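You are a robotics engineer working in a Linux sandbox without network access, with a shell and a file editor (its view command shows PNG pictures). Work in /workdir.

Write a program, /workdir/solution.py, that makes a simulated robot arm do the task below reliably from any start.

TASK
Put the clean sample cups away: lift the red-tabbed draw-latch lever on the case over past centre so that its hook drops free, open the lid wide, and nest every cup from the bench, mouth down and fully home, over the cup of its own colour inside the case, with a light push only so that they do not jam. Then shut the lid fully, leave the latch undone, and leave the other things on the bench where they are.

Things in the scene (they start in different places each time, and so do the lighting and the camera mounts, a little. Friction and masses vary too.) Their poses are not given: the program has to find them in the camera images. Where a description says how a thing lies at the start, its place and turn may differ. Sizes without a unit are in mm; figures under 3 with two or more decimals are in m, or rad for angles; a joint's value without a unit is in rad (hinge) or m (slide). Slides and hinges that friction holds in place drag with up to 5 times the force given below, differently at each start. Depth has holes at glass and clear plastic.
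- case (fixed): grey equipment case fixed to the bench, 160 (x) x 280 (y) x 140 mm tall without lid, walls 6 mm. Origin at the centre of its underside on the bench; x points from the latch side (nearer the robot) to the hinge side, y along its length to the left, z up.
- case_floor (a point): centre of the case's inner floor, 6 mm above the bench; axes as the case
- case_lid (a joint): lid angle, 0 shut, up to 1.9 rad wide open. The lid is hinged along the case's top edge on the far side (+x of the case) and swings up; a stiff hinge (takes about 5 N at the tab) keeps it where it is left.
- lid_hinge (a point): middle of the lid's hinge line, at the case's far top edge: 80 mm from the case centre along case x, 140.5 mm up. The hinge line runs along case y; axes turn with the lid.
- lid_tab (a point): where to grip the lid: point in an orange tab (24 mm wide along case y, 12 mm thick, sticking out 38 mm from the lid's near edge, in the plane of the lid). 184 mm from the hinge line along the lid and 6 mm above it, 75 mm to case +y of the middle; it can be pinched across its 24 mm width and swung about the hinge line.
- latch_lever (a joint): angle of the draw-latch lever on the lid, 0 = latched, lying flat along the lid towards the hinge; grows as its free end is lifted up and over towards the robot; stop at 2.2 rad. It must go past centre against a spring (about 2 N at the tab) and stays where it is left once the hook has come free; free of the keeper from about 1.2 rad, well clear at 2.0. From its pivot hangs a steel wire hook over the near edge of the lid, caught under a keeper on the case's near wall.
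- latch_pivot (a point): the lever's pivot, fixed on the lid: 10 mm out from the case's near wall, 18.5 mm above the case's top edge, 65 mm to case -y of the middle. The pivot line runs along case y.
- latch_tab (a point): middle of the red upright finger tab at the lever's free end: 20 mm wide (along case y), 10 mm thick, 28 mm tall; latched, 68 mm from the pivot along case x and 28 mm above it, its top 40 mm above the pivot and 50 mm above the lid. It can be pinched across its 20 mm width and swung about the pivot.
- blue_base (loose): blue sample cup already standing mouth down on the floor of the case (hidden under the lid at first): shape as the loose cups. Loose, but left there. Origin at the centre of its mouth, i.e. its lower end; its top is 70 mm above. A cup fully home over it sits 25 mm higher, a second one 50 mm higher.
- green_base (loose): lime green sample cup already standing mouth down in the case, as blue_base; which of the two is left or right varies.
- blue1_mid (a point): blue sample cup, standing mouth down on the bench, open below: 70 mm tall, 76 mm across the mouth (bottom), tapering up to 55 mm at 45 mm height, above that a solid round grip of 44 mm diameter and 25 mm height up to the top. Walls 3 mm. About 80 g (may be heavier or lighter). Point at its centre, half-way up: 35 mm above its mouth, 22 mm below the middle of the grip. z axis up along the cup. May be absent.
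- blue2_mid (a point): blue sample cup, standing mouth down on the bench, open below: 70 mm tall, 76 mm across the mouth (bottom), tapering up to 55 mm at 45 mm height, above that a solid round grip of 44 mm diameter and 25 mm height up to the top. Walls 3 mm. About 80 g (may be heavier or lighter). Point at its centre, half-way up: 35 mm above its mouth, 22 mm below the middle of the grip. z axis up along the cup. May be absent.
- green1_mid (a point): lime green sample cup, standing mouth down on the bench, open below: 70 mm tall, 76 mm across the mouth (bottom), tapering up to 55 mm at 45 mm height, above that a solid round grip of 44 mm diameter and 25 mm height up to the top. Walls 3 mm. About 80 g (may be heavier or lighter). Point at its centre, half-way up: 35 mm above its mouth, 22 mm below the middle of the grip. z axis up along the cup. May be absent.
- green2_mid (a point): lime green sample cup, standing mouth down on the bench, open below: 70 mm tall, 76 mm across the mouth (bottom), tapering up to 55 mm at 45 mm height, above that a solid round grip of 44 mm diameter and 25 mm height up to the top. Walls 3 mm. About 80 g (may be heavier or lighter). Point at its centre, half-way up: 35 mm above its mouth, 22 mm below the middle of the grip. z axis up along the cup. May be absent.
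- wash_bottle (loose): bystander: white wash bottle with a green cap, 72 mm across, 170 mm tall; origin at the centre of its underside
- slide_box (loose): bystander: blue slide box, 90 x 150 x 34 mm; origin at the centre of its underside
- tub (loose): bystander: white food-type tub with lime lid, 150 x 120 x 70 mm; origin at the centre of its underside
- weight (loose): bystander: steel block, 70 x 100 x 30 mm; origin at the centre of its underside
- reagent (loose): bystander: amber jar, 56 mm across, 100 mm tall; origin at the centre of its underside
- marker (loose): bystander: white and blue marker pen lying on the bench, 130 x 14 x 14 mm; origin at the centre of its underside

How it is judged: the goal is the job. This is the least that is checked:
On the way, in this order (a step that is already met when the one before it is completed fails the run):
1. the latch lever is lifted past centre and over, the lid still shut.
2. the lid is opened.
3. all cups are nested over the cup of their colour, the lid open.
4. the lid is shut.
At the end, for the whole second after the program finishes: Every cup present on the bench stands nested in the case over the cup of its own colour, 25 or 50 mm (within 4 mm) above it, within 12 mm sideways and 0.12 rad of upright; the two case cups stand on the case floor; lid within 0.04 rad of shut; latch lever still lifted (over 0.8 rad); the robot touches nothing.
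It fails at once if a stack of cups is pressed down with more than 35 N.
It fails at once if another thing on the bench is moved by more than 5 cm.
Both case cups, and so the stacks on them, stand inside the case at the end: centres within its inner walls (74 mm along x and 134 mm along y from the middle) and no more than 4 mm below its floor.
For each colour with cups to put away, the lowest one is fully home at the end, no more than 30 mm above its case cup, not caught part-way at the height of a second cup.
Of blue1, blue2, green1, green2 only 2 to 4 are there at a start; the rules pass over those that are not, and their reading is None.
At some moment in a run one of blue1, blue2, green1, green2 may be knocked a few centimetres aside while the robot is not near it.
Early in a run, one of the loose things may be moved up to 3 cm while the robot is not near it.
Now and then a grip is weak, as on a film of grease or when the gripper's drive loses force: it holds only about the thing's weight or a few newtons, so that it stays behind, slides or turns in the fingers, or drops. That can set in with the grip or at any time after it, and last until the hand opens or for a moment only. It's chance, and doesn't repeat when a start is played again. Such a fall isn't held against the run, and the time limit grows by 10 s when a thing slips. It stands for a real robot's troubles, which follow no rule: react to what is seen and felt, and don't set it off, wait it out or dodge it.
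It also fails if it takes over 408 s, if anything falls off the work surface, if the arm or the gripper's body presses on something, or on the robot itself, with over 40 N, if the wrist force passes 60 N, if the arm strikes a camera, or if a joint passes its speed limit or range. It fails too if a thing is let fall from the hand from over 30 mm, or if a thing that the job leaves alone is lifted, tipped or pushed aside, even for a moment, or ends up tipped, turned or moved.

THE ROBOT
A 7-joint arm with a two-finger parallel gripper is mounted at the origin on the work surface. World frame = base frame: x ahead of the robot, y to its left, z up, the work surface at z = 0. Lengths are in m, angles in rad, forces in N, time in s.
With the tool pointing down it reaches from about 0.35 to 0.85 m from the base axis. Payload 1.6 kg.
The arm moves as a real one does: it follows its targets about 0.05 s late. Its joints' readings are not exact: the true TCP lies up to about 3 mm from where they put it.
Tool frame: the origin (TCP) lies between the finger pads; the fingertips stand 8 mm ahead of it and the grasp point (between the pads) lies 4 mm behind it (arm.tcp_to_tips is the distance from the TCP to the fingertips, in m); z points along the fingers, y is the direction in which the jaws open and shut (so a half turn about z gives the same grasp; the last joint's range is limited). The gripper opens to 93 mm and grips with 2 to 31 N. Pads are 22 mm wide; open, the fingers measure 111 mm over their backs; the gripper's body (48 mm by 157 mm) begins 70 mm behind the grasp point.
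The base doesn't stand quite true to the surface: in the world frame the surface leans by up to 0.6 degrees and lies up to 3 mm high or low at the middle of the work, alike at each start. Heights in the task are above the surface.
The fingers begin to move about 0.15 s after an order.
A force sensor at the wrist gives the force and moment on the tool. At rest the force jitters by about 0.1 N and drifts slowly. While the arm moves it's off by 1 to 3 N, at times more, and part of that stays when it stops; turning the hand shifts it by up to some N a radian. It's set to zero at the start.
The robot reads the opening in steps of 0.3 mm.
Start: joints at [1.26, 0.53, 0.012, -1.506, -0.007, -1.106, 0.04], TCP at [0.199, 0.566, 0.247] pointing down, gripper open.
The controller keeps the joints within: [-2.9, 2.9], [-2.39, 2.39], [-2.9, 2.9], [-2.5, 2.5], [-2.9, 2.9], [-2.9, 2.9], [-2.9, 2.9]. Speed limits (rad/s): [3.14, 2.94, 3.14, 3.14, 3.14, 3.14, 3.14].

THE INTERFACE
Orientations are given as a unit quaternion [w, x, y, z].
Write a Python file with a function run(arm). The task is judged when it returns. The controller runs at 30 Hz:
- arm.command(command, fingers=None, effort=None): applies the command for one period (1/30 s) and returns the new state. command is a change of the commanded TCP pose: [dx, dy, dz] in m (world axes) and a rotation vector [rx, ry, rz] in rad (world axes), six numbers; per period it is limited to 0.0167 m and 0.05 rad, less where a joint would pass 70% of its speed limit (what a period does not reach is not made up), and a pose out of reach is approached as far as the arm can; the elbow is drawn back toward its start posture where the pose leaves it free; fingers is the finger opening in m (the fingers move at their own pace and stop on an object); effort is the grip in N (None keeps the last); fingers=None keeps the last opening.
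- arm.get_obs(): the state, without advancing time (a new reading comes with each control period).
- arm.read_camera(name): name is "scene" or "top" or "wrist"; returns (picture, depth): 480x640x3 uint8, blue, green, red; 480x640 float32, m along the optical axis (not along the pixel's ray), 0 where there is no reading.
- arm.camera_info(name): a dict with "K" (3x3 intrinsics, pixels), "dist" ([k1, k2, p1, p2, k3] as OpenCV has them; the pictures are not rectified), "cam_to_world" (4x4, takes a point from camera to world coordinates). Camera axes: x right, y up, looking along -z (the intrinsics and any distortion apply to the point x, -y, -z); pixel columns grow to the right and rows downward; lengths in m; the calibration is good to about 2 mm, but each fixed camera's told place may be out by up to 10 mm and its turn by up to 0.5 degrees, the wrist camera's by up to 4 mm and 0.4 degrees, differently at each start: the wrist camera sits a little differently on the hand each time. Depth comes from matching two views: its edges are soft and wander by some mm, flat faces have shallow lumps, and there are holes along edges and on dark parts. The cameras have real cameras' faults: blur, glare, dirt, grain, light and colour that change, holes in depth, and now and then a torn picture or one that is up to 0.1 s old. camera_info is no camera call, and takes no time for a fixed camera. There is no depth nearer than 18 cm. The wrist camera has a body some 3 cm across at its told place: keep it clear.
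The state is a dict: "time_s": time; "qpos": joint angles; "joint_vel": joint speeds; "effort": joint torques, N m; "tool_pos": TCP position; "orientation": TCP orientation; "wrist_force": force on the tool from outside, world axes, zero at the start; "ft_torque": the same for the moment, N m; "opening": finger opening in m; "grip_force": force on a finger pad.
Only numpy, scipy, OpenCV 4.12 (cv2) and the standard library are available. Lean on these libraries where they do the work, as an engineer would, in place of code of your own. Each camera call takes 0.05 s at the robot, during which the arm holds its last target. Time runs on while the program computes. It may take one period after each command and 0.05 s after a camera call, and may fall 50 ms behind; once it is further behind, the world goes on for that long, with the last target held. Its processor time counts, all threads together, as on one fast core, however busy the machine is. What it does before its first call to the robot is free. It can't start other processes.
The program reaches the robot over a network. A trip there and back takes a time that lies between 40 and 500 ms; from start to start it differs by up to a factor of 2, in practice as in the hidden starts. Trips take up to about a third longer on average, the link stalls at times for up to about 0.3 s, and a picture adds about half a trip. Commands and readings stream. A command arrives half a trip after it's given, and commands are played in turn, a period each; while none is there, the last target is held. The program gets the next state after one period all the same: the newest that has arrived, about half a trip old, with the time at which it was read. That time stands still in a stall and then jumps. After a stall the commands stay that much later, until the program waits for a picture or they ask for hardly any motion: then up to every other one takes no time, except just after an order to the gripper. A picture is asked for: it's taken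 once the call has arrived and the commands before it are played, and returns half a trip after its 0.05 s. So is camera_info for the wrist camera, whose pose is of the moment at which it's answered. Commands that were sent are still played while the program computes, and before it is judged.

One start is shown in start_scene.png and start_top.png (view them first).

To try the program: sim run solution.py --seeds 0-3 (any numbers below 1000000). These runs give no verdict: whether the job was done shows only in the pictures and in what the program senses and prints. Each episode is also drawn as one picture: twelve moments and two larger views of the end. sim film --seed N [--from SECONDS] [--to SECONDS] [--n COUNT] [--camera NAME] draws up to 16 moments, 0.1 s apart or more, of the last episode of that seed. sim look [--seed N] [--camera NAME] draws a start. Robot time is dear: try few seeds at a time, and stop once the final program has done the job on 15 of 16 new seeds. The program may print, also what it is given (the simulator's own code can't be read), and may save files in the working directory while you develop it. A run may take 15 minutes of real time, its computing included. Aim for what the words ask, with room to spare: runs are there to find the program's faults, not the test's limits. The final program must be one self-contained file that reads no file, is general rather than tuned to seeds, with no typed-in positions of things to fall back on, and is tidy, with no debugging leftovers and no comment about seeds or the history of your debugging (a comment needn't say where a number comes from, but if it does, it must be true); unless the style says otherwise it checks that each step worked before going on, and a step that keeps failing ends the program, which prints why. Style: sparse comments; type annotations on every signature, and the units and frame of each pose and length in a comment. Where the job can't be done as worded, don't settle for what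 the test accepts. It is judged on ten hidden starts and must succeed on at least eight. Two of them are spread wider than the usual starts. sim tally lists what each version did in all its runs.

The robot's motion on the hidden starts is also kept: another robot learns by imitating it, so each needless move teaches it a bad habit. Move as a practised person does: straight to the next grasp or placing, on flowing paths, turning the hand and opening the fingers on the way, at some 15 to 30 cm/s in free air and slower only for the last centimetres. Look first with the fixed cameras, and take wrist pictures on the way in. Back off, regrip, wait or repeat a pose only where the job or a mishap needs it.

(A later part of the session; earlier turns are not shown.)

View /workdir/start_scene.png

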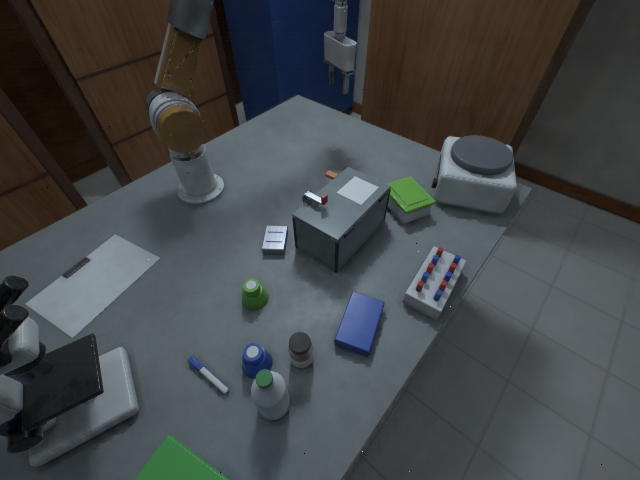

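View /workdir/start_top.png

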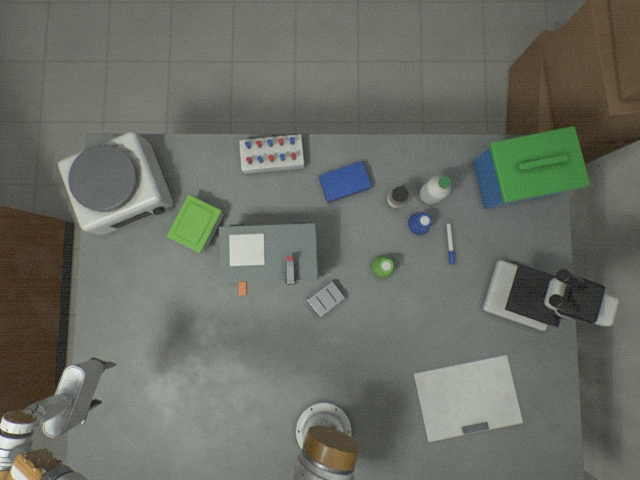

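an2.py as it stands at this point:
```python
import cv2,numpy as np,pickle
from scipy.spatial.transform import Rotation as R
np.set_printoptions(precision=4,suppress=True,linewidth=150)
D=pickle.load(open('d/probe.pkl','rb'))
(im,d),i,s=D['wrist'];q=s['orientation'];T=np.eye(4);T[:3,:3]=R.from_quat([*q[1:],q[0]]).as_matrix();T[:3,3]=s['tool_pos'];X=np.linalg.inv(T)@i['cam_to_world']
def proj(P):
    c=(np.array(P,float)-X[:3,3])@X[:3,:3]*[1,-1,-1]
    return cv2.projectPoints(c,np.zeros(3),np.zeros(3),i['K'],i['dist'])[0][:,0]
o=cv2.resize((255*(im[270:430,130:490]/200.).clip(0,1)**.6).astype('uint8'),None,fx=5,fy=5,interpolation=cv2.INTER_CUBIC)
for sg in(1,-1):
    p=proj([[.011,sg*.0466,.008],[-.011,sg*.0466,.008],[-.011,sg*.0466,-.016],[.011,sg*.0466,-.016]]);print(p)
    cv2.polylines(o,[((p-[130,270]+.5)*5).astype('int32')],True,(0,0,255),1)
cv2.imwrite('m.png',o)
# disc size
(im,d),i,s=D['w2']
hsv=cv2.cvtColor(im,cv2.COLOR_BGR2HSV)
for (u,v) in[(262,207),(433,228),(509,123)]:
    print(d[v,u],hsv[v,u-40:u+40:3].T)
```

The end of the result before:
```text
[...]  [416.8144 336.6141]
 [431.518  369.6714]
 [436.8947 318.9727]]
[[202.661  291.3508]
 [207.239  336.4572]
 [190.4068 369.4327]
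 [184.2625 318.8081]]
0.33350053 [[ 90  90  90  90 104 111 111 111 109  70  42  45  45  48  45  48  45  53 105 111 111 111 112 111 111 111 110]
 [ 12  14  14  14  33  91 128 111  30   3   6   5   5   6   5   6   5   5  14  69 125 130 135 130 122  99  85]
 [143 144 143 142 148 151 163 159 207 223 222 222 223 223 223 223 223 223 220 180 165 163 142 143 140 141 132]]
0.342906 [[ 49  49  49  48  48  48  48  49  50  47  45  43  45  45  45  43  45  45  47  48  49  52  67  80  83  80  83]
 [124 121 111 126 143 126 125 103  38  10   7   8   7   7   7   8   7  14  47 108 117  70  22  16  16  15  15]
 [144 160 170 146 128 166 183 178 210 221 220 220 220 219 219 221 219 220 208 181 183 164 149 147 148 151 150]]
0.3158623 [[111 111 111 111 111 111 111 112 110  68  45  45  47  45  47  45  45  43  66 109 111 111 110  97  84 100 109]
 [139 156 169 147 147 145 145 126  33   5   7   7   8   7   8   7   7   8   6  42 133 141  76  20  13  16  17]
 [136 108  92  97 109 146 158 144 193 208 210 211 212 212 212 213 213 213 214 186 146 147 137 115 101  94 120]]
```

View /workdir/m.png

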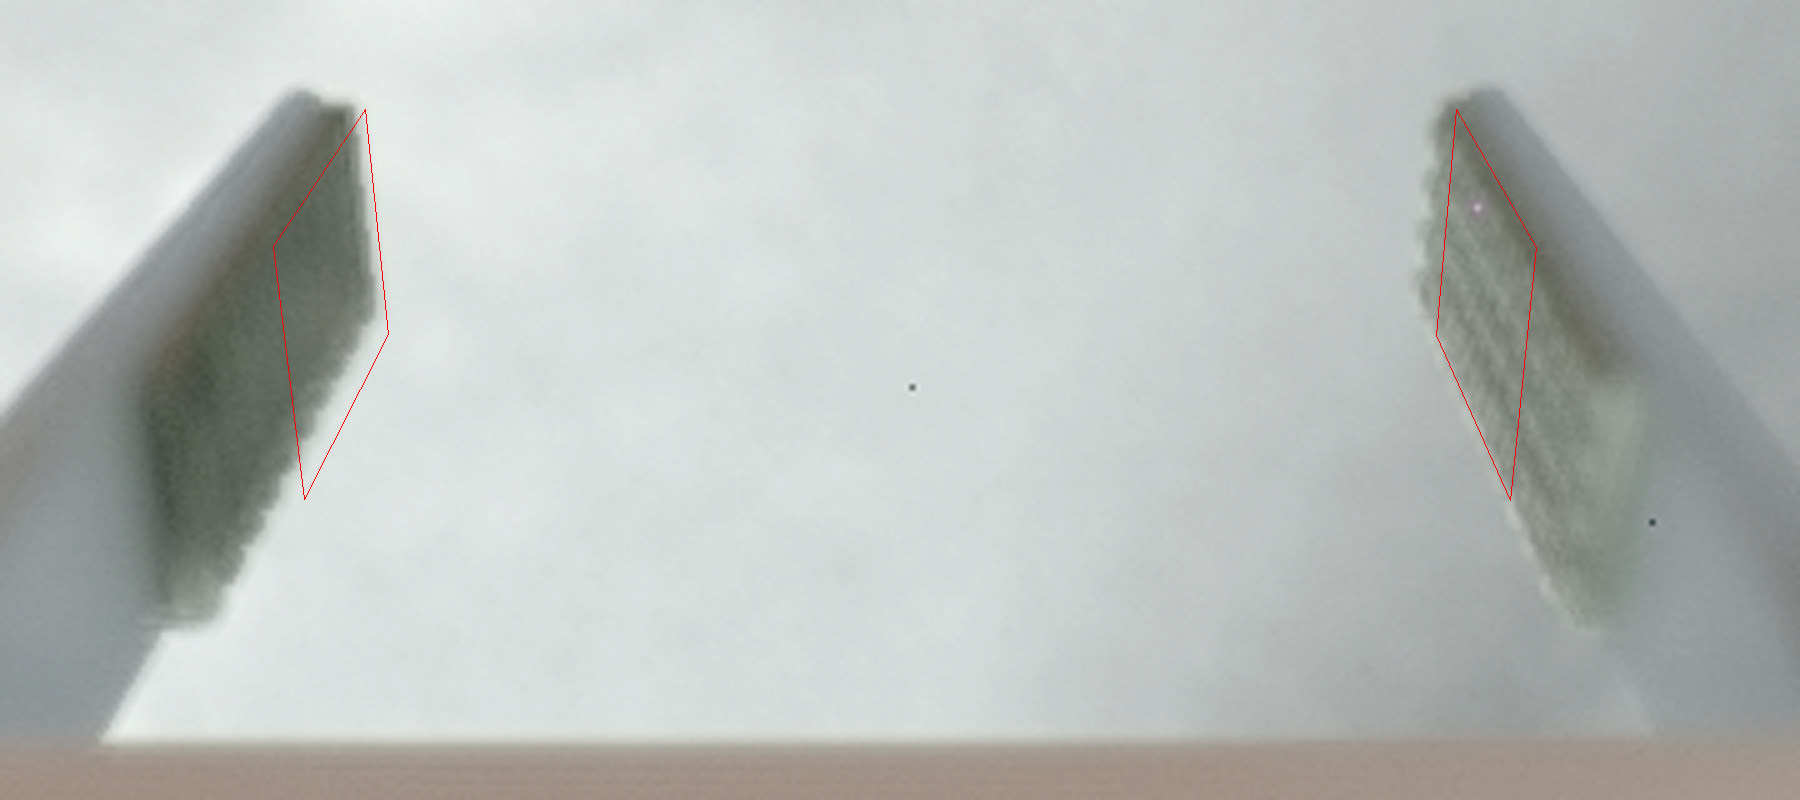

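```bash
cd /workdir; cat > solution.py <<'E'
"""Unlatch and open the case, nest the bench cups over their colours in it, shut the lid.

Lengths are in m, angles in rad, forces in N, times in s. Points are in the world frame unless a
comment says case or tool frame. A hand pose is [x, y, z, yaw, pitch]: the TCP in the world, the
heading of the tool's x axis, and the tilt of the fingers from straight down towards that heading.
"""
from __future__ import annotations

from dataclasses import dataclass
from itertools import product
from typing import Any, Callable, Iterator

import cv2
import numpy as np
from scipy import ndimage
from scipy.optimize import least_squares
from scipy.spatial.transform import Rotation

Array = np.ndarray
State = dict[str, Any]
Guard = Callable[[State], bool]

PERIOD = 1 / 30  # s
FREE_SPEED = 0.28  # m/s
ACCELERATION = 0.8  # m/s^2
TURN_LENGTH = 0.22  # m of path that one rad of hand turn counts for
BUMP_FORCE = 20.0  # N
MARGIN = 0.02  # m, wanted between the hand and its surroundings
TRIES = 4

CASE_HALF = np.array([0.080, 0.140])  # m, case frame
CASE_RIM, CASE_FLOOR, LID_TOP = 0.140, 0.006, 0.1505  # m, case frame z
LEVER_OVER, LEVER_CLEAR = 2.05, 1.7  # rad: aimed for, accepted
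LID_WIDE, LID_CLEAR, LID_SHUT = 1.87, 1.74, 0.022  # rad: aimed for, accepted, accepted

CUP_HEIGHT, CUP_PITCH, KNOB_WIDTH, DISC_RADIUS = 0.070, 0.025, 0.044, 0.015  # m
CUP_OPENING = 0.066  # m
CUP_BITE = 0.010  # m, TCP below the top of a gripped cup
CUP_GRIP = 14.0  # N
CUP_COLOURS = ("blue", "green")
HUES = {"blue": (100, 128), "green": (33, 62), "orange": (5, 22), "red": (168, 184)}  # OpenCV hue


class Failure(Exception):
    """A step that cannot be completed."""


def hand_rotation(pose: Array) -> Rotation:
    return Rotation.from_euler("ZYX", [pose[3], -pose[4], np.pi])


def measured_rotation(state: State) -> Rotation:
    return Rotation.from_quat(state["orientation"], scalar_first=True)


def heading(yaw: float) -> Array:
    return np.array([np.cos(yaw), np.sin(yaw), 0.0])


def raised(pose: Array, height: float) -> Array:
    """The hand pose moved up by height (m)."""
    return pose + [0, 0, height, 0, 0]


# ---------------------------------------------------------------- the things in the scene

@dataclass
class Case:
    origin: Array  # m, world
    yaw: float  # rad, world

    @property
    def axes(self) -> Array:
        return Rotation.from_euler("z", self.yaw).as_matrix()

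    def to_world(self, points: Any) -> Array:
        return np.asarray(points) @ self.axes.T + self.origin

    def to_case(self, points: Array) -> Array:
        return (points - self.origin) @ self.axes

    def pose(self, point: Any, turn: float = 0.0) -> Array:
        """The upright hand pose at a point (m, case frame), turned (rad) from case x."""
        return np.r_[self.to_world(point), self.yaw + turn, 0.0]

    def covers(self, points: Array, border: float = 0.0) -> Array:
        """Which points lie over the case's footprint, grown by border (m)."""
        return np.all(np.abs(self.to_case(points)[..., :2]) < CASE_HALF + border, axis=-1)


@dataclass(frozen=True)
class Tab:
    """A coloured finger tab on a hinge along case y. Vectors: m, case frame, at angle 0."""
    name: str
    colour: str
    hinge: Array
    grip: Array  # from the hinge
    centre: Array  # from the hinge
    half: Array
    sense: float  # of the turn about case y
    stop: float  # rad
    effort: float  # N
    speed: float  # m/s

    def place(self, offsets: Array, angle: float) -> Array:
        """Offsets from the hinge as case-frame points when the tab stands at angle."""
        return self.hinge + Rotation.from_euler("y", self.sense * angle).apply(offsets)

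    def corners(self) -> Array:
        return self.centre + self.half * np.array(list(product((-1, 1), repeat=3)))


LEVER = Tab("latch lever", "red", np.array([-0.090, -0.065, 0.1585]), np.array([0.068, 0, 0.028]),
            np.array([0.068, 0, 0.026]), np.array([0.005, 0.010, 0.014]), -1.0, 2.2, 18.0, 0.11)
LID = Tab("lid", "orange", np.array([0.080, 0.075, 0.1405]), np.array([-0.184, 0, 0.006]),
          np.array([-0.179, 0, 0.006]), np.array([0.019, 0.012, 0.006]), 1.0, 1.9, 28.0, 0.17)


@dataclass(eq=False)
class Cup:
    colour: str
    top: Array  # m, world: the middle of its top face

    def columns(self) -> Array:
        """Points (m, world) on its outline."""
        around = np.array([heading(a) for a in np.linspace(0, 2 * np.pi, 16, endpoint=False)])
        rings = ((0.022, 0.0), (0.029, 0.025), (0.038, 0.055))  # m: radius, depth below the top
        return np.vstack([self.top + radius * around - [0, 0, depth] for radius, depth in rings])


def nearest(cups: list[Cup], colour: str, point: Array, reach: float) -> Cup | None:
    """The cup of a colour that is closest to a point, if within reach (m) of it sideways."""
    def distance(cup: Cup) -> float:
        return float(np.linalg.norm((cup.top - point)[:2]))
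    return min((c for c in cups if c.colour == colour and distance(c) < reach),
               key=distance, default=None)


# ---------------------------------------------------------------- seeing

class Lens:
    def __init__(self, info: dict[str, Any]) -> None:
        self.matrix, self.dist = np.array(info["K"], float), np.array(info["dist"], float)
        coarse = np.stack(np.meshgrid(np.arange(-4.5, 648, 8), np.arange(-4.5, 488, 8)), -1)
        rays = self.rays(coarse.reshape(-1, 2)).reshape(*coarse.shape[:2], 3).astype(np.float32)
        self.grid = cv2.resize(rays, None, fx=8, fy=8)[8:488, 8:648]

    def rays(self, pixels: Array) -> Array:
        """Camera-frame rays of unit depth."""
        flat = cv2.undistortPoints(pixels.reshape(-1, 1, 2).astype(float), self.matrix, self.dist)
        return np.c_[flat[:, 0] * [1, -1], -np.ones(len(flat))]

    def pixels(self, points: Array) -> Array:
        """Pixels of camera-frame points (m)."""
        flat = (points * [1, -1, -1]).reshape(-1, 3)
        pixels = cv2.projectPoints(flat, np.zeros(3), np.zeros(3), self.matrix, self.dist)[0]
        return pixels.reshape(*points.shape[:-1], 2)


class View:
    """One picture with its depth as world points."""

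    def __init__(self, shot: tuple[Array, Array], lens: Lens, to_world: Array) -> None:
        picture, depth = shot
        self.lens, self.axes, self.eye = lens, to_world[:3, :3], to_world[:3, 3]
        self.picture = cv2.GaussianBlur(picture, (3, 3), 0)
        self.hsv = cv2.cvtColor(self.picture, cv2.COLOR_BGR2HSV)
        self.whiteness = np.minimum.reduce(cv2.split(self.picture)).astype(np.float32)
        self.valid = depth > 0
        self.points = cv2.transform(lens.grid * depth[..., None], to_world[:3].astype(np.float32))

    def pixels(self, points: Array) -> Array:
        return self.lens.pixels((points - self.eye) @ self.axes)

    def sample(self, image: Array, points: Array) -> Array:
        """An image's values where world points appear."""
        at = self.pixels(points)
        return ndimage.map_coordinates(image, [at[..., 1], at[..., 0]], order=1, mode="nearest")

    def on_level(self, pixel: Array, z: float) -> Array:
        """Where a pixel's ray meets the world height z (m)."""
        ray = self.axes @ self.lens.rays(pixel)[0]
        return self.eye + ray * (z - self.eye[2]) / ray[2]

    def mask(self, colour: str) -> Array:
        low, high = HUES[colour]
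        hue, saturation, value = cv2.split(self.hsv)
        in_range = ((hue >= low) & (hue <= high)) | (hue <= high - 180)
        return in_range & (saturation > 80) & (value > 25)

    def level(self) -> None:
        """Makes z the height above the bench, which is the plane that most points lie in."""
        points = self.points[::4, ::4][self.valid[::4, ::4]]
        points = points[(np.abs(points[:, 2]) < 0.04) & (np.hypot(*points[:, :2].T) < 0.9)]
        basis = np.c_[points[:, :2], np.ones(len(points))]
        plane = np.array([0, 0, np.median(points[:, 2])])
        for band in (0.015, 0.008, 0.005):  # m
            near = np.abs(points[:, 2] - basis @ plane) < band
            plane = np.linalg.lstsq(basis[near], points[near, 2], rcond=None)[0]
        tilt = Rotation.from_rotvec([-plane[1], plane[0], 0]).as_matrix()
        self.move(tilt, np.array([0, 0, -plane[2]]))

    def move(self, turn: Array, shift: Array) -> None:
        """Corrects the camera's place by a rotation matrix and a shift (m), world frame."""
        self.points = cv2.transform(self.points, np.c_[turn, shift].astype(np.float32))
        self.axes, self.eye = turn @ self.axes, turn @ self.eye + shift


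def clusters(points: Array, cell: float) -> Iterator[Array]:
    """Groups of points that touch when seen from above on a grid of the given cell size (m)."""
    if len(points):
        index = ((points[:, :2] - points[:, :2].min(0)) / cell).astype(int)
        grid = np.zeros(index.max(0) + 1, bool)
        grid[tuple(index.T)] = True
        labels, count = ndimage.label(grid, np.ones((3, 3)))
        member = labels[tuple(index.T)]
        yield from (points[member == label] for label in range(1, count + 1))


def thinned(points: Array, cell: float = 0.008) -> Array:
    """The highest point of each grid cell (m)."""
    points = points[np.argsort(-points[:, 2])]
    index = np.floor(points[:, :2] / cell).astype(int)
    return points[np.unique(index[:, 0] * 10000 + index[:, 1], return_index=True)[1]]


def find_case(view: View) -> Case | None:
    """The shut case in a levelled view from above: a rectangle of its size at the lid's height."""
    points = view.points[view.valid & (np.abs(view.points[..., 2] - LID_TOP) < 0.015)]
    best, best_error = None, 0.04  # m
    for group in clusters(points[np.hypot(*points[:, :2].T) < 1.0], 0.008):
        if len(group) < 1000:
            continue
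        fits = []
        for turn in np.arange(-1.0, 1.0, 0.01):
            case = Case(np.zeros(3), turn)
            low, high = np.percentile(case.to_case(group[::2])[:, :2], [3, 97], axis=0)
            fits.append((np.prod(high - low), turn, (low + high) / 2, (high - low) / 0.94))
        _, yaw, middle, size = min(fits, key=lambda fit: fit[0])
        error = np.abs(size - 2 * CASE_HALF).sum()
        if error < best_error:
            best, best_error = Case(Case(np.zeros(3), yaw).to_world([*middle, 0]), yaw), error
    return best


def tab_shift(view: View, case: Case, tab: Tab) -> Array | None:
    """How far (m, world) a tab at angle 0 lies from where the case's pose puts it."""
    corners = case.to_world(tab.place(tab.corners(), 0.0))
    outline = cv2.moments(cv2.convexHull(view.pixels(corners).astype(np.float32)))
    expected = np.array([outline["m10"], outline["m01"]]) / outline["m00"]
    _, _, stats, middles = cv2.connectedComponentsWithStats(view.mask(tab.colour).astype(np.uint8))
    z = corners[:, 2].max()
    shifts = [view.on_level(middle, z) - view.on_level(expected, z)
              for middle, area in zip(middles, stats[:, cv2.CC_STAT_AREA])
              if 0.55 < area / outline["m00"] < 1.7]
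    return min((s for s in shifts if np.linalg.norm(s) < 0.04), key=np.linalg.norm, default=None)


def refine_case(view: View, case: Case) -> Case | None:
    """The shut, latched case's pose from its lid's height and its two tabs in a wrist view."""
    points = view.points[::3, ::3][view.valid[::3, ::3]]
    lid = points[case.covers(points, -0.025) & (np.abs(points[:, 2] - LID_TOP) < 0.025)]
    if len(lid) < 500:
        return None
    case = Case(np.r_[case.origin[:2], np.median(lid[:, 2]) - LID_TOP], case.yaw)
    model = np.array([tab.place(tab.centre, 0.0) for tab in (LEVER, LID)])
    for _ in range(2):
        shifts = [tab_shift(view, case, tab) for tab in (LEVER, LID)]
        if any(shift is None for shift in shifts):
            return None
        seen = case.to_world(model) + shifts
        span, model_span = (complex(*(ends[1] - ends[0])[:2]) for ends in (seen, model))
        if abs(abs(span) - abs(model_span)) > 0.005:
            return None
        case = Case(case.origin, float(np.angle(span / model_span)))
        case.origin = case.origin + (seen - case.to_world(model)).mean(0)
    return case


def tab_angle(view: View, case: Case, tab: Tab) -> float | None:
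    """The hinge angle at which the tab's faces pass through the points of its colour."""
    points = case.to_case(view.points[view.mask(tab.colour) & view.valid]) - tab.hinge
    on_arc = np.abs(np.hypot(points[:, 0], points[:, 2]) - np.linalg.norm(tab.centre)) < 0.025
    points = points[on_arc & (np.abs(points[:, 1]) < tab.half[1] + 0.004)]
    if len(points) < 40:
        return None
    points = points[::len(points) // 200 + 1]
    angles = np.arange(-0.03, tab.stop + 0.1, 0.004)
    turns = Rotation.from_euler("y", tab.sense * angles[:, None]).as_matrix()
    offsets = points @ turns - tab.centre
    towards = ((case.to_case(view.eye) - tab.hinge) @ turns - tab.centre)[:, None] * np.sign(offsets)
    outside = (np.abs(offsets) - tab.half)[..., ::2]
    to_seen_face = np.where(towards[..., ::2] > tab.half[::2], np.abs(outside), 1.0).min(-1)
    misfit = np.minimum(np.maximum(to_seen_face, outside.max(-1)), 0.008).mean(1)
    return float(angles[misfit.argmin()]) if misfit.min() < 0.005 else None


def disc_rim(view: View, guess: Array, axes: Array) -> Array | None:
    """Points on the rim of a cup's white disc, sought near guess in the plane of two axes (rows)."""
    step = 0.0015  # m
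    grid = np.stack(np.meshgrid(*[np.arange(-26, 27) * step] * 2), -1)
    radius = np.linalg.norm(grid[13:-13, 13:-13], axis=-1)
    pattern = np.clip((DISC_RADIUS - radius) / 0.003, -0.5, 0.5).astype(np.float32)
    patch = view.sample(view.whiteness, guess + grid @ axes)
    match = cv2.matchTemplate(patch, pattern, cv2.TM_CCOEFF_NORMED)
    _, score, _, (column, row) = cv2.minMaxLoc(match)
    if score < 0.6:
        return None
    middle = guess + grid[row + 13, column + 13] @ axes
    spokes = np.array([heading(a)[:2] for a in np.linspace(0, 2 * np.pi, 36, endpoint=False)]) @ axes
    radii = np.arange(0.009, 0.021, 0.0002)
    profiles = view.sample(view.whiteness, middle + spokes[:, None] * radii[:, None])
    fall = ndimage.gaussian_filter1d(profiles, 3, axis=1, order=1)
    return middle + spokes * radii[fall.argmin(1), None]


def find_cups(view: View, bench: float) -> list[Cup]:
    """Upright cups, alone or on top of a stack; bench is the bench's world height (m)."""
    cups = []
    height = view.points[..., 2] - bench
    high = view.valid & (height > 0.05) & (height < 0.16)
    for colour in CUP_COLOURS:
        points = view.points[high & view.mask(colour)]
        for group in clusters(points[np.hypot(*points[:, :2].T) < 1.0], 0.006):
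            if len(group) < 15 or np.ptp(group[:, :2], axis=0).max() > 0.1:
                continue
            crown = group[group[:, 2] > np.percentile(group[:, 2], 90) - 0.008]
            top = np.r_[(crown.min(0) + crown.max(0))[:2] / 2, np.percentile(group[:, 2], 90)]
            for _ in range(2):
                rim = disc_rim(view, top, np.eye(3)[:2])
                if rim is None:
                    break
                disc = view.pixels(top_centre(rim))
                inside = np.zeros(high.shape, np.uint8)
                cv2.fillConvexPoly(inside, np.int32(disc + 0.7 * (view.pixels(rim) - disc)), 1)
                heights = view.points[..., 2][view.valid & (inside > 0)]
                top = view.on_level(disc, np.median(heights) if len(heights) else top[2])
            else:
                if np.ptp(crown[:, :2], axis=0).max() > 0.028 and not nearest(cups, colour, top, 0.03):
                    cups.append(Cup(colour, top))
    return cups


def top_centre(rim: Array) -> Array:
    """The centre of level rim points, with little heed to stray ones."""
    def misfit(circle: Array) -> Array:
        return np.linalg.norm(rim[:, :2] - circle[:2], axis=1) - circle[2]
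    start = np.r_[rim[:, :2].mean(0), DISC_RADIUS]
    return np.r_[least_squares(misfit, start, loss="cauchy", f_scale=0.0005).x[:2], rim[0, 2]]


def held_cup(view: View, pose: Array) -> tuple[Array, float] | None:
    """The gripped cup's top (m, tool frame) and its pitch in the fingers (rad)."""
    tool = hand_rotation(pose).as_matrix()
    rim = disc_rim(view, pose[:3] - CUP_BITE * tool[:, 2], tool.T[:2])
    if rim is None:
        return None
    eye, rays = (view.eye - pose[:3]) @ tool, (rim - view.eye) @ tool

    def misfit(guess: Array) -> Array:
        normal = np.array([np.sin(guess[3]), 0, np.cos(guess[3])])
        hits = eye + rays * (((guess[:3] - eye) @ normal) / (rays @ normal))[:, None]
        return np.linalg.norm(hits - guess[:3], axis=1) - DISC_RADIUS

    start = np.r_[(rim.mean(0) - pose[:3]) @ tool, 0.0]
    fit = least_squares(misfit, start, loss="cauchy", f_scale=0.0003, x_scale=[1, 1, 1, 30]).x
    return fit[:3], float(fit[3])


def mount_error(view: View, opening: float) -> Array:
    """How far (m, tool frame) the pads' edges appear from their places, in a tool-frame view."""
    grey = cv2.GaussianBlur(np.log(view.whiteness + 10), (0, 0), 0.8)
    along = np.linspace(0.1, 0.9, 12)[:, None]
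    tip = [0.011, 1, 0.008] + along * [-0.022, 0, 0]
    side = [-0.011, 1, 0.008] + along * [0, 0, -0.030]
    edges = np.vstack([np.vstack([tip, side]) * [1, sign * opening / 2, 1] for sign in (-1, 1)])
    inward = -np.sign(edges) * [0, 0.0006, 0]
    shifts = np.array(list(product(np.arange(-0.006, 0.0061, 0.0005),
                                   np.arange(-0.006, 0.0061, 0.00025), [0.0])))
    points = edges + shifts[:, None]
    contrast = view.sample(grey, points + inward) - view.sample(grey, points - inward)
    return shifts[np.clip(contrast, 0, 0.3).mean(1).argmax()]


# ---------------------------------------------------------------- moving

def path_steps(path: Array) -> Array:
    """Steps between hand poses, turns scaled to m."""
    return np.diff(path, axis=0) * [1, 1, 1, TURN_LENGTH, TURN_LENGTH]


def path_lengths(path: Array) -> Array:
    return np.r_[0, np.cumsum(np.linalg.norm(path_steps(path), axis=1))]


def resampled(path: Array, spacing: float) -> Array:
    """The path with poses evenly spaced (m)."""
    lengths = path_lengths(path)
    marks = np.linspace(0, lengths[-1], int(lengths[-1] / spacing) + 3)
    return np.stack([np.interp(marks, lengths, column) for column in path.T], 1)


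def rounded(poses: list[Array], radius: float = 0.05) -> Array:
    """A path by way of hand poses, its corners cut from up to radius (m) away."""
    lengths = np.maximum(np.linalg.norm(path_steps(np.array(poses)), axis=1), 1e-9)
    room = lengths / 2
    room[[0, -1]] = lengths[[0, -1]]
    u = np.linspace(0, 1, 30)[:, None]
    parts = [poses[0]]
    for i in range(1, len(poses) - 1):
        before = (poses[i - 1] - poses[i]) * min(radius, room[i - 1]) / lengths[i - 1]
        after = (poses[i + 1] - poses[i]) * min(radius, room[i]) / lengths[i]
        parts.append(poses[i] + before * (1 - u) ** 2 + after * u ** 2)
    return np.vstack(parts + [poses[-1]])


def timed(path: Array, speed: float, ending: tuple[float, float]) -> Array:
    """A hand pose for each period; ending is a last stretch (m) and its speed (m/s)."""
    path = resampled(path, 0.001)
    lengths, steps = path_lengths(path), path_steps(path)
    step = max(lengths[1], 1e-9)
    bend = ndimage.uniform_filter1d(np.linalg.norm(np.gradient(steps, axis=0), axis=1), 9) / step ** 2
    limit = np.minimum(speed ** 2, 1.5 * ACCELERATION / np.maximum(np.r_[bend, 0], 1e-6))
    limit[lengths > lengths[-1] - ending[0]] = ending[1] ** 2
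    limit[[0, -1]] = 0
    gain = 2 * ACCELERATION * lengths
    limit = np.minimum.accumulate(limit - gain) + gain
    limit = np.minimum.accumulate((limit + gain)[::-1])[::-1] - gain
    pace = np.sqrt(np.maximum(limit, 1e-8))
    times = np.r_[0, np.cumsum(2 * step / (pace[1:] + pace[:-1]))]
    ticks = np.arange(-1, times[-1] / PERIOD + 3) * PERIOD
    poses = np.stack([np.interp(ticks, times, column) for column in path.T], 1)
    return ndimage.uniform_filter1d(poses, 5, axis=0, mode="nearest")


def clearance(poses: Array, columns: Array, loaded: bool = False) -> Array:
    """The gap (m) at each upright hand pose to obstacles, given as the tops of columns."""
    low, high = poses[:, :3].min(0) - [0.14, 0.14, 0.1], poses[:, :3].max(0) + [0.14, 0.14, 9]
    columns = columns[np.all((columns > low) & (columns < high), axis=1)]
    dx, dy, dz = (columns.astype(np.float32) - poses[:, None, :3].astype(np.float32)).transpose(2, 0, 1)
    cos, sin = np.float32(np.cos(poses[:, 3:4])), np.float32(np.sin(poses[:, 3:4]))
    x, y = cos * dx + sin * dy, np.abs(cos * dy - sin * dx)
    # m, tool frame, as capsules: x of the axis, half length along y, radius, underside above TCP
    parts = [(0, CUP_OPENING / 2, 0.013, -0.008), (0, CUP_OPENING / 2 + 0.012, 0.016, 0.035),
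             (0, 0.058, 0.026, 0.064), (0.081, 0, 0.019, 0.124), (0, 0, 0.055, 0.15)]
    if loaded:
        parts.append((0, 0, 0.038, CUP_BITE - CUP_HEIGHT))
    gaps = [np.maximum(np.hypot(x - axis, np.maximum(y - half, 0)) - radius, underside - dz)
            for axis, half, radius, underside in parts]
    return np.minimum.reduce(gaps).min(1, initial=0.05)


class Robot:
    def __init__(self, arm: Any) -> None:
        self.arm = arm
        self.state: State = arm.get_obs()
        self.pose = self.measured_pose()  # as last commanded
        self.order: dict[str, float] = {}
        self.info = {name: arm.camera_info(name) for name in ("top", "scene", "wrist")}
        self.lenses = {name: Lens(info) for name, info in self.info.items()}
        self.mount = np.linalg.inv(self.tool_to_world()) @ self.info["wrist"]["cam_to_world"]
        view = View(arm.read_camera("wrist"), self.lenses["wrist"], self.mount)
        self.mount[:3, 3] -= mount_error(view, self.state["opening"])

    def tool_to_world(self) -> Array:
        matrix = np.eye(4)
        matrix[:3, :3] = measured_rotation(self.state).as_matrix()
        matrix[:3, 3] = self.state["tool_pos"]
        return matrix

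    def measured_pose(self) -> Array:
        yaw, pitch, _ = measured_rotation(self.state).as_euler("ZYX")
        return np.r_[self.state["tool_pos"], yaw, -pitch]

    @property
    def force(self) -> Array:
        return np.array(self.state["wrist_force"])

    def step(self, pose: Array) -> None:
        turn = (hand_rotation(pose) * hand_rotation(self.pose).inv()).as_rotvec()
        self.state = self.arm.command(np.r_[pose[:3] - self.pose[:3], turn], **self.order)
        self.pose, self.order = pose, {}

    def hold(self, seconds: float) -> None:
        for _ in range(round(seconds / PERIOD)):
            self.step(self.pose)

    def follow(self, path: Array, speed: float = FREE_SPEED, ending: tuple[float, float] = (0, 0),
               guard: Guard | None = None, bump: float = BUMP_FORCE) -> bool:
        """Moves along hand poses; False if the guard, or a force change of bump (N), stopped it."""
        rest = self.force
        for pose in timed(path, speed, ending):
            stride = pose - self.pose
            self.step(pose)
            if np.linalg.norm(self.force - rest) > bump:
                self.follow(np.array([self.pose, self.measured_pose()]), bump=np.inf)
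                return False
            if guard and guard(self.state):
                for share in (0.7, 0.4, 0.15):
                    self.step(self.pose + share * stride)
                return False
        return True

    def go(self, *poses: Array, radius: float = 0.05, **options: Any) -> bool:
        return self.follow(rounded([self.pose, *poses], radius), **options)

    def fingers(self, opening: float, effort: float | None = None) -> None:
        """Orders an opening (m) and grip (N) with the next step."""
        self.order = {"fingers": opening, "effort": effort}

    def grip(self, width: float, effort: float) -> bool:
        """Closes the fingers; True if they come to rest on something of about this width (m)."""
        self.fingers(0.0, effort)
        start, readings = self.state["opening"], {}
        for _ in range(90):
            self.step(self.pose)
            readings[self.state["time_s"]] = self.state["opening"]
            last = list(readings.values())[-3:]
            if len(last) == 3 and np.ptp(last) < 0.0005 and last[-1] < start - 0.003:
                break
        return abs(self.state["opening"] - width) < 0.005

    def release(self, opening: float) -> None:
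        """Opens the fingers (m) and waits until they have begun to part."""
        self.fingers(opening)
        parted = min(self.state["opening"] + 0.001, opening - 0.002)
        for _ in range(60):
            self.step(self.pose)
            if self.state["opening"] > parted:
                break

    def look(self, name: str = "wrist") -> View:
        if name != "wrist":
            view = View(self.arm.read_camera(name), self.lenses[name], self.info[name]["cam_to_world"])
            view.level()
            return view
        self.hold(0.13)
        shot = self.arm.read_camera(name)
        self.state = self.arm.get_obs()
        return View(shot, self.lenses[name], self.tool_to_world() @ self.mount)


# ---------------------------------------------------------------- the job

class Job:
    def __init__(self, arm: Any) -> None:
        self.robot = Robot(arm)
        self.lid = 0.0  # rad
        self.cups: list[Cup] = []  # still to be put away
        self.stacks: dict[str, Cup] = {}  # the top cup of each colour in the case
        self.clutter = np.zeros((0, 3))  # m, world: tops of the other things
        self.top_fix = np.zeros(3)  # m, world: from the top camera's places to the hand's
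        for _ in range(TRIES):
            self.first_view = self.robot.look("top")
            case = find_case(self.first_view)
            if case:
                self.case = case
                return
        raise Failure("the case is not to be seen")

    def do(self) -> None:
        self.locate_case()
        self.undo_latch()
        self.open_lid()
        self.put_cups_away()
        self.shut_lid()

    def travel(self, *poses: Array, **options: Any) -> None:
        if not self.robot.go(*poses, **options):
            raise Failure("the hand ran into something")

    def locate_case(self) -> None:
        self.robot.fingers(0.05)
        for attempt in range(TRIES):
            self.travel(self.case.pose([-0.07 - 0.01 * attempt, -0.04, 0.27 + 0.015 * attempt]))
            case = refine_case(self.robot.look(), self.case)
            if case:
                self.top_fix, self.case = case.origin - self.case.origin, case
                self.survey(self.first_view)
                return
        raise Failure("the tabs on the case are not to be seen")

    def survey(self, view: View) -> None:
        """Notes the cups and the other things on the bench from a fixed camera's view."""
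        view.move(np.eye(3), self.top_fix)
        seen = [cup for cup in find_cups(view, self.case.origin[2])
                if abs(cup.top[2] - self.case.origin[2] - CUP_HEIGHT) < 0.015
                and not self.case.covers(cup.top)]
        self.note(seen)
        points = view.points[view.valid]
        points = points[(points[:, 2] > 0.025) & (points[:, 2] < 0.24) & (points[:, 0] > 0.15)]
        points = thinned(points[np.hypot(*points[:, :2].T) < 1.0])
        local = self.case.to_case(points)
        keep = (np.abs(local[:, 1]) > CASE_HALF[1] + 0.012) | (points[:, 2] < 0.11)
        keep &= ~self.case.covers(points, 0.012)
        for cup in seen:
            keep &= (np.linalg.norm((points - cup.top)[:, :2], axis=1) > 0.045) | (points[:, 2] > 0.085)
        self.clutter = thinned(np.vstack([self.clutter, points[keep]]))

    def note(self, seen: list[Cup]) -> None:
        """Updates the cups to be put away with those seen."""
        unmatched, new = list(self.cups), list(seen)
        for reach in (0.02, 0.08):  # m
            for cup in list(new):
                if known := nearest(unmatched, cup.colour, cup.top, reach):
                    known.top = cup.top
                    unmatched.remove(known)
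                    new.remove(cup)
        self.cups += new

    # ---- lever and lid

    def tab_pose(self, tab: Tab, angle: float) -> Array:
        return raised(self.case.pose(tab.place(tab.grip, angle)), -0.004)

    def take_tab(self, tab: Tab, angle: float) -> bool:
        target = self.tab_pose(tab, angle)
        above = raised(target, min(0.07, max(0.03, self.robot.pose[2] - target[2])))
        arrived = self.robot.go(above, target, radius=0.045, ending=(0.015, 0.07))
        return arrived and self.robot.grip(2 * tab.half[1], tab.effort)

    def swing(self, tab: Tab, start: float, end: float, **options: Any) -> float:
        """Swings a gripped tab; returns the angle at which it was last held."""
        robot, width = self.robot, self.robot.state["opening"]
        angles = np.linspace(start, end, 80)
        arc = np.array([self.tab_pose(tab, angle) for angle in angles])
        if robot.follow(arc, tab.speed, guard=lambda state: state["opening"] < width - 0.006,
                        bump=45.0, **options):
            return end
        return float(angles[np.linalg.norm(arc[:, :3] - robot.state["tool_pos"], axis=1).argmin()])

    def read_tab(self, tab: Tab, point: Any) -> tuple[View, float]:
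        """Rises to a point (m, case frame) and measures a tab's angle from there."""
        pose = self.case.pose(point)
        self.travel(raised(self.robot.pose, max(0.04, 0.7 * (pose[2] - self.robot.pose[2]))), pose)
        for _ in range(TRIES):
            view = self.robot.look()
            angle = tab_angle(view, self.case, tab)
            if angle is not None:
                return view, angle
            self.travel(self.robot.pose + np.r_[-0.015 * heading(self.case.yaw)[:2], 0.025, 0, 0])
        raise Failure(f"the tab of the {tab.name} is not to be seen")

    def undo_latch(self) -> None:
        angle = 0.0
        for _ in range(TRIES):
            if self.take_tab(LEVER, angle):
                angle = self.swing(LEVER, angle, LEVER_OVER)
            self.robot.release(0.05)
            x = LEVER.place(LEVER.grip, angle)[0]
            y = 0.02 if angle == LEVER_OVER else LEVER.hinge[1]
            _, angle = self.read_tab(LEVER, [min(x + 0.015, -0.07), y, 0.275 if y > 0 else 0.3])
            if angle > LEVER_CLEAR:
                return
        raise Failure("the latch lever does not stay over")

    def open_lid(self) -> None:
        for _ in range(TRIES):
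            held = self.take_tab(LID, self.lid)
            if held:
                self.lid = self.swing(LID, self.lid, LID_WIDE)
            self.robot.release(CUP_OPENING)
            x, y, z = LID.place(LID.grip, self.lid)
            point = [0.0, 0.03, 0.37] if self.lid == LID_WIDE else [x - 0.02, y, z + 0.09]
            view, self.lid = self.read_tab(LID, point)
            if self.lid > LID_CLEAR:
                self.find_stacks(view)
                return
        raise Failure("the lid does not open wide")

    def shut_lid(self) -> None:
        for _ in range(TRIES):
            if self.take_tab(LID, self.lid):
                self.swing(LID, self.lid, -0.02, ending=(0.015, 0.03))
            self.robot.release(0.05)
            view, self.lid = self.read_tab(LID, [-0.11, 0.04, 0.28])
            if self.lid < LID_SHUT:
                return
        raise Failure("the lid does not shut")

    # ---- cups

    def find_stacks(self, view: View) -> None:
        for cup in find_cups(view, self.case.origin[2]):
            if self.case.covers(cup.top):
                self.stacks[cup.colour] = cup

    def obstacles(self, but: Cup | None = None) -> Array:
        """Tops of the columns (m, world) that the hand has to keep clear of."""
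        xs, ys = np.linspace(-1, 1, 17), np.linspace(-1, 1, 29)
        rim = np.array([[x, y] for x in xs for y in ys if abs(x) == 1 or abs(y) == 1])
        walls = [np.c_[rim * half, np.full(len(rim), CASE_RIM)] for half in (CASE_HALF, CASE_HALF - 0.006)]
        lid = [[-along, y * CASE_HALF[1] - LID.hinge[1], 0] for along in np.linspace(0, 0.16, 9) for y in ys]
        fittings = [[-0.198, 0, 0], [-0.18, 0, 0], [-0.18, -0.14, 0.02], [-0.22, -0.14, 0.07]]
        case = self.case.to_world(np.vstack(walls + [LID.place(np.array(lid + fittings), self.lid)]))
        return np.vstack([case, self.clutter] + [c.columns() for c in self.cups if c is not but])

    def best_yaw(self, point: Array, columns: Array, wanted: float) -> float:
        """The yaw nearest to the wanted one that leaves the hand room on its way down to a point."""
        yaws = np.arctan2(point[1], point[0]) + np.arange(-2.3, 2.31, 0.1)
        poses = np.c_[np.tile(point, (len(yaws), 1)), yaws, np.zeros(len(yaws))]
        room = np.minimum(clearance(poses, columns), MARGIN)
        return float(yaws[(room - 0.003 * np.abs(yaws - wanted)).argmax()])

    def route(self, goal: Array, columns: Array, loaded: bool) -> Array:
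        """A short rounded path to a hand pose: up, across and, if need be, around the lid."""
        start = self.robot.pose
        wanted = min(MARGIN, clearance(np.array([goal]), columns, loaded)[0] - 0.002)
        at_start = clearance(np.array([start]), columns, loaded)[0] - 0.002
        base = max(start[2], goal[2], 0.225 if self.case.covers(start[:3], 0.02) else 0)
        best, best_lack = None, np.inf
        for rise, detour, radius in product((0, 0.04, 0.09), (None, 0.0, -0.07), (0.12, 0.06, 0.03)):
            z = base + rise
            poses = [start, np.r_[start[:2], z, start[3:]]]
            if detour is not None:
                side = np.sign(self.case.to_case(start[:3] + goal[:3] - self.case.origin)[1])
                corner = self.case.to_world([detour, side * 0.23, 0])
                poses.append(np.r_[corner[:2], z, (start[3:] + goal[3:]) / 2])
            poses.append(np.r_[goal[:2] + 0.25 * (poses[-1] - goal)[:2], z, goal[3:]])
            path = rounded(poses[:-1] + [goal] if z == goal[2] else poses + [goal], radius)
            samples = resampled(path, 0.015)
            needed = np.minimum(wanted, at_start + 0.3 * np.hypot(*(samples - start)[:, :2].T))
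            lack = (needed - clearance(samples, columns, loaded)).max()
            if lack < best_lack:
                best, best_lack = path, lack
            if lack <= 0:
                break
        return best

    def nesting_yaw(self, colour: str) -> float:
        point = self.stacks[colour].top + [0, 0, CUP_PITCH - CUP_BITE]
        return self.best_yaw(point, self.obstacles(), self.case.yaw + 0.7)

    def pick(self, cup: Cup) -> bool:
        robot, bite = self.robot, np.array([0, 0, CUP_BITE])
        columns = self.obstacles(cup)
        yaw = self.best_yaw(cup.top - bite, columns, self.nesting_yaw(cup.colour))
        robot.follow(self.route(np.r_[cup.top + [0, 0, 0.10], yaw, 0], columns, False))
        view = robot.look()
        seen = [c for c in find_cups(view, self.case.origin[2]) if not self.case.covers(c.top)]
        self.note(seen)
        if not any(c.top is cup.top for c in seen):
            self.cups.remove(cup)
            return False
        target = np.r_[cup.top - bite, self.best_yaw(cup.top - bite, self.obstacles(cup), yaw), 0]
        self.travel(raised(target, 0.075), target, radius=0.04, ending=(0.015, 0.07))
        return robot.grip(KNOB_WIDTH, CUP_GRIP)

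    def nest(self, cup: Cup) -> bool:
        robot, stack = self.robot, self.stacks[cup.colour]
        yaw = self.nesting_yaw(cup.colour)
        hover = np.r_[(stack.top - 0.045 * heading(yaw))[:2], self.case.origin[2] + 0.235, yaw, 0]
        self.cups.remove(cup)
        if not robot.follow(self.route(hover, self.obstacles(), True),
                            guard=lambda state: state["opening"] < KNOB_WIDTH - 0.008):
            return False
        view = robot.look()
        self.find_stacks(view)
        stack = self.stacks[cup.colour]
        top, tilt = held_cup(view, robot.measured_pose())
        home = np.r_[stack.top + [0, 0, CUP_PITCH] - hand_rotation(hover).apply(top), yaw, 0]
        rest = robot.force
        robot.go(np.r_[home[:2], hover[2] - 0.01, yaw, 0], raised(home, -0.004), radius=0.035, speed=0.2,
                 ending=(0.010, 0.015), guard=lambda state: state["wrist_force"][2] - rest[2] > 6)
        robot.hold(0.4)
        return True

    def put_cups_away(self) -> None:
        self.survey(self.robot.look("top"))
        for _ in range(8):
            if not self.cups:
                break
            cup = min(self.cups, key=lambda c: np.linalg.norm(c.top - self.case.origin))
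            if self.pick(cup):
                self.nest(cup)
            self.robot.release(CUP_OPENING)
        goal = self.case.pose([0.0, 0.03, 0.37])
        self.robot.follow(self.route(goal, self.obstacles(), False))
        view = self.robot.look()
        self.find_stacks(view)
        self.lid = tab_angle(view, self.case, LID) or self.lid


def run(arm: Any) -> None:
    try:
        Job(arm).do()
        print("Done: the cups are nested and the lid is shut.")
    except Failure as failure:
        print(f"Stopped: {failure}.")
E
cat > dbg.py <<'E'

import pickle as _pk, time as _tm, traceback as _tb
np.set_printoptions(precision=4,suppress=True,linewidth=170)
_L={'shots':[],'log':[],'ev':[],'views':[]}
class _Arm:
    def __init__(s,a): s.a=a
    def __getattr__(s,n): return getattr(s.a,n)
_R=[None]
def _t(): return _R[0].state['time_s'] if _R[0] and hasattr(_R[0],'state') else 0
def _f(r):
    if isinstance(r,View): return 'view'
    if isinstance(r,np.ndarray) and r.size>8: return f'arr{r.shape}'
    if isinstance(r,(list,tuple)): return '('+', '.join(_f(x) for x in r)+')'
    if isinstance(r,Cup): return f'{r.colour}{r.top}'
    if isinstance(r,Tab): return r.name
    if isinstance(r,float): return f'{r:.4f}'
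    if isinstance(r,(Job,Robot)): return ''
    return str(r)
def _wrap(o,n,args=False):
    f=o[n] if isinstance(o,dict) else getattr(o,n,None)
    if f is None: return
    def g(*a,**k):
        t0=_t(); r=f(*a,**k); m=f'{t0:.1f}-{_t():.1f} {n} {_f(a[1:]) if args else ""} -> {_f(r)}'
        _L['ev'].append((t0,_t(),m)); return r
    if isinstance(o,dict): o[n]=g
    else: setattr(o,n,g)
for _n in('find_case','refine_case','tab_angle','find_cups','held_cup','mount_error','find_fallen','lid_angle'):
    if _n in globals(): _wrap(globals(),_n)
for _n in('swing','pick','nest','best_yaw','take_tab','seat','stand_up'): _wrap(Job,_n,_n!='best_yaw')
for _n in('grip',): _wrap(Robot,_n,True)
_oi=Robot.__init__
def _i(s,a): _R[0]=s; _oi(s,a)
Robot.__init__=_i
_os=Robot.step
def _s(s,p): _os(s,p); _L['log'].append((p,s.state))
Robot.step=_s
_ov=View.__init__
def _v(s,shot,lens,T): _L['views'].append((_t(),shot,lens.matrix,lens.dist,T.copy(),_R[0].state)); _ov(s,shot,lens,T)
View.__init__=_v
_run=run
def run(arm):
    try: _run(arm)
    except Exception: print(_tb.format_exc())
    import os
    n=len([f for f in os.listdir('d') if f.startswith('r')]); fn=f'd/r{n}_{int(_L["views"][0][4][0,3]*1e7)%10000}.pkl'
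    _pk.dump(_L,open(fn,'wb')); open(fn[:-4].replace('d/r','d/e')+'.txt','w').write('\n'.join(e[2] for e in _L['ev'])+'\n'); print(fn)
E
cat > off.py <<'E'
import pickle,time,numpy as np
from solution import *
np.set_printoptions(precision=4,suppress=True)
D=pickle.load(open('d/probe.pkl','rb'))
def V(k):
    return View(D[k][0],Lens(D[k][1]),D[k][1]['cam_to_world'])
def T(n,f):
    t=time.process_time();r=f();print(n,round(time.process_time()-t,3),r);return r
L=Lens(D['w1'][1]);print(abs(L.grid[100,200]-L.rays(np.array([200,100]))).max(),L.grid.shape)
v=T('v',lambda:V('top'));T('l',v.level);c=T('case',lambda:find_case(v));T('cups',lambda:find_cups(v,0))
s=V('scene');s.level();T('cups',lambda:find_cups(s,0));T('case',lambda:find_case(s))
for k in('w0','w1'):
    w=V(k);c2=T('ref',lambda:refine_case(w,c))
    if c2: T('a',lambda:(tab_angle(w,c2,LID),tab_angle(w,c2,LEVER)))
w=V('w2');T('cups',lambda:find_cups(w,0))
s=D['wrist'][2];M=np.eye(4);M[:3,:3]=measured_rotation(s).as_matrix();M[:3,3]=s['tool_pos'];X=np.linalg.inv(M)@D['wrist'][1]['cam_to_world']
for k in('wrist','w0','w1','w2'):T('m',lambda:mount_error(View(D[k][0],L,X),.0933))
p=timed(rounded([np.zeros(5),np.array([0,0,.15,0,0]),np.array([.3,0,.15,1,0])],.1),.28,(.015,.07));print(len(p),np.linalg.norm(np.diff(p[:,:3],axis=0),axis=1)*30,p[0],p[-1])
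print(timed(rounded([np.zeros(5),np.zeros(5)]),.28,(0,0)).shape)
E
OMP_NUM_THREADS=1 python3 off.py
```

```text
2.4613057423850115e-06 (480, 640, 3)
v 0.094 <solution.View object at 0x7f00bd09b0e0>
l 0.027 None
case 0.274 Case(origin=array([0.5342, 0.1611, 0.    ]), yaw=np.float64(-0.13999999999999924))
cups 0.273 [Cup(colour='blue', top=array([ 0.5045, -0.1687,  0.072 ])), Cup(colour='blue', top=array([ 0.5719, -0.3554,  0.0696])), Cup(colour='green', top=array([ 0.4805, -0.3028,  0.0637])), Cup(colour='green', top=array([ 0.6858, -0.1016,  0.0681]))]
cups 0.381 [Cup(colour='blue', top=array([ 0.506 , -0.1708,  0.07  ])), Cup(colour='blue', top=array([ 0.5742, -0.3567,  0.068 ])), Cup(colour='green', top=array([ 0.4788, -0.305 ,  0.0697])), Cup(colour='green', top=array([ 0.6863, -0.1   ,  0.0674]))]
case 0.293 Case(origin=array([0.5343, 0.1516, 0.    ]), yaw=np.float64(-0.0999999999999992))
ref 0.048 Case(origin=array([ 0.5403,  0.1613, -0.0036]), yaw=-0.1643930488433196)
a 0.088 (0.006000000000000005, -0.03)
ref 0.044 Case(origin=array([ 0.5422,  0.1619, -0.0019]), yaw=-0.16474347017417804)
a 0.054 (0.0020000000000000018, -0.018)
cups 0.092 [Cup(colour='blue', top=array([ 0.5084, -0.153 ,  0.0661])), Cup(colour='blue', top=array([ 0.5848, -0.3558,  0.0639])), Cup(colour='green', top=array([ 0.4929, -0.3024,  0.0641]))]
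m 0.217 [ 0.003  -0.0012  0.    ]
m 0.167 [ 0.0025 -0.001   0.    ]
m 0.155 [ 0.003 -0.001  0.   ]
m 0.158 [ 0.0025 -0.0012  0.    ]
71 [0.0109 0.0241 0.0428 0.0668 0.0921 0.12   0.1468 0.1734 0.2001 0.2261
 0.2473 0.2631 0.2732 0.2776 0.2768 0.2747 0.2715 0.2672 0.2616 0.2553
 0.2486 0.2423 0.2368 0.2325 0.2294 0.2272 0.226  0.2256 0.2256 0.2257
 0.2258 0.2258 0.2258 0.2258 0.2258 0.2258 0.2258 0.2258 0.2258 0.2258
 0.2258 0.2258 0.2258 0.2258 0.2258 0.2258 0.2258 0.2258 0.2258 0.2255
 0.2217 0.2136 0.2011 0.1844 0.1637 0.1422 0.1207 0.0998 0.0827 0.0698
 0.0613 0.057  0.056  0.0514 0.0433 0.0327 0.0214 0.0106 0.0039 0.0007] [0.     0.     0.0001 0.     0.    ] [0.3  0.   0.15 1.   0.  ]
(5, 5)
```

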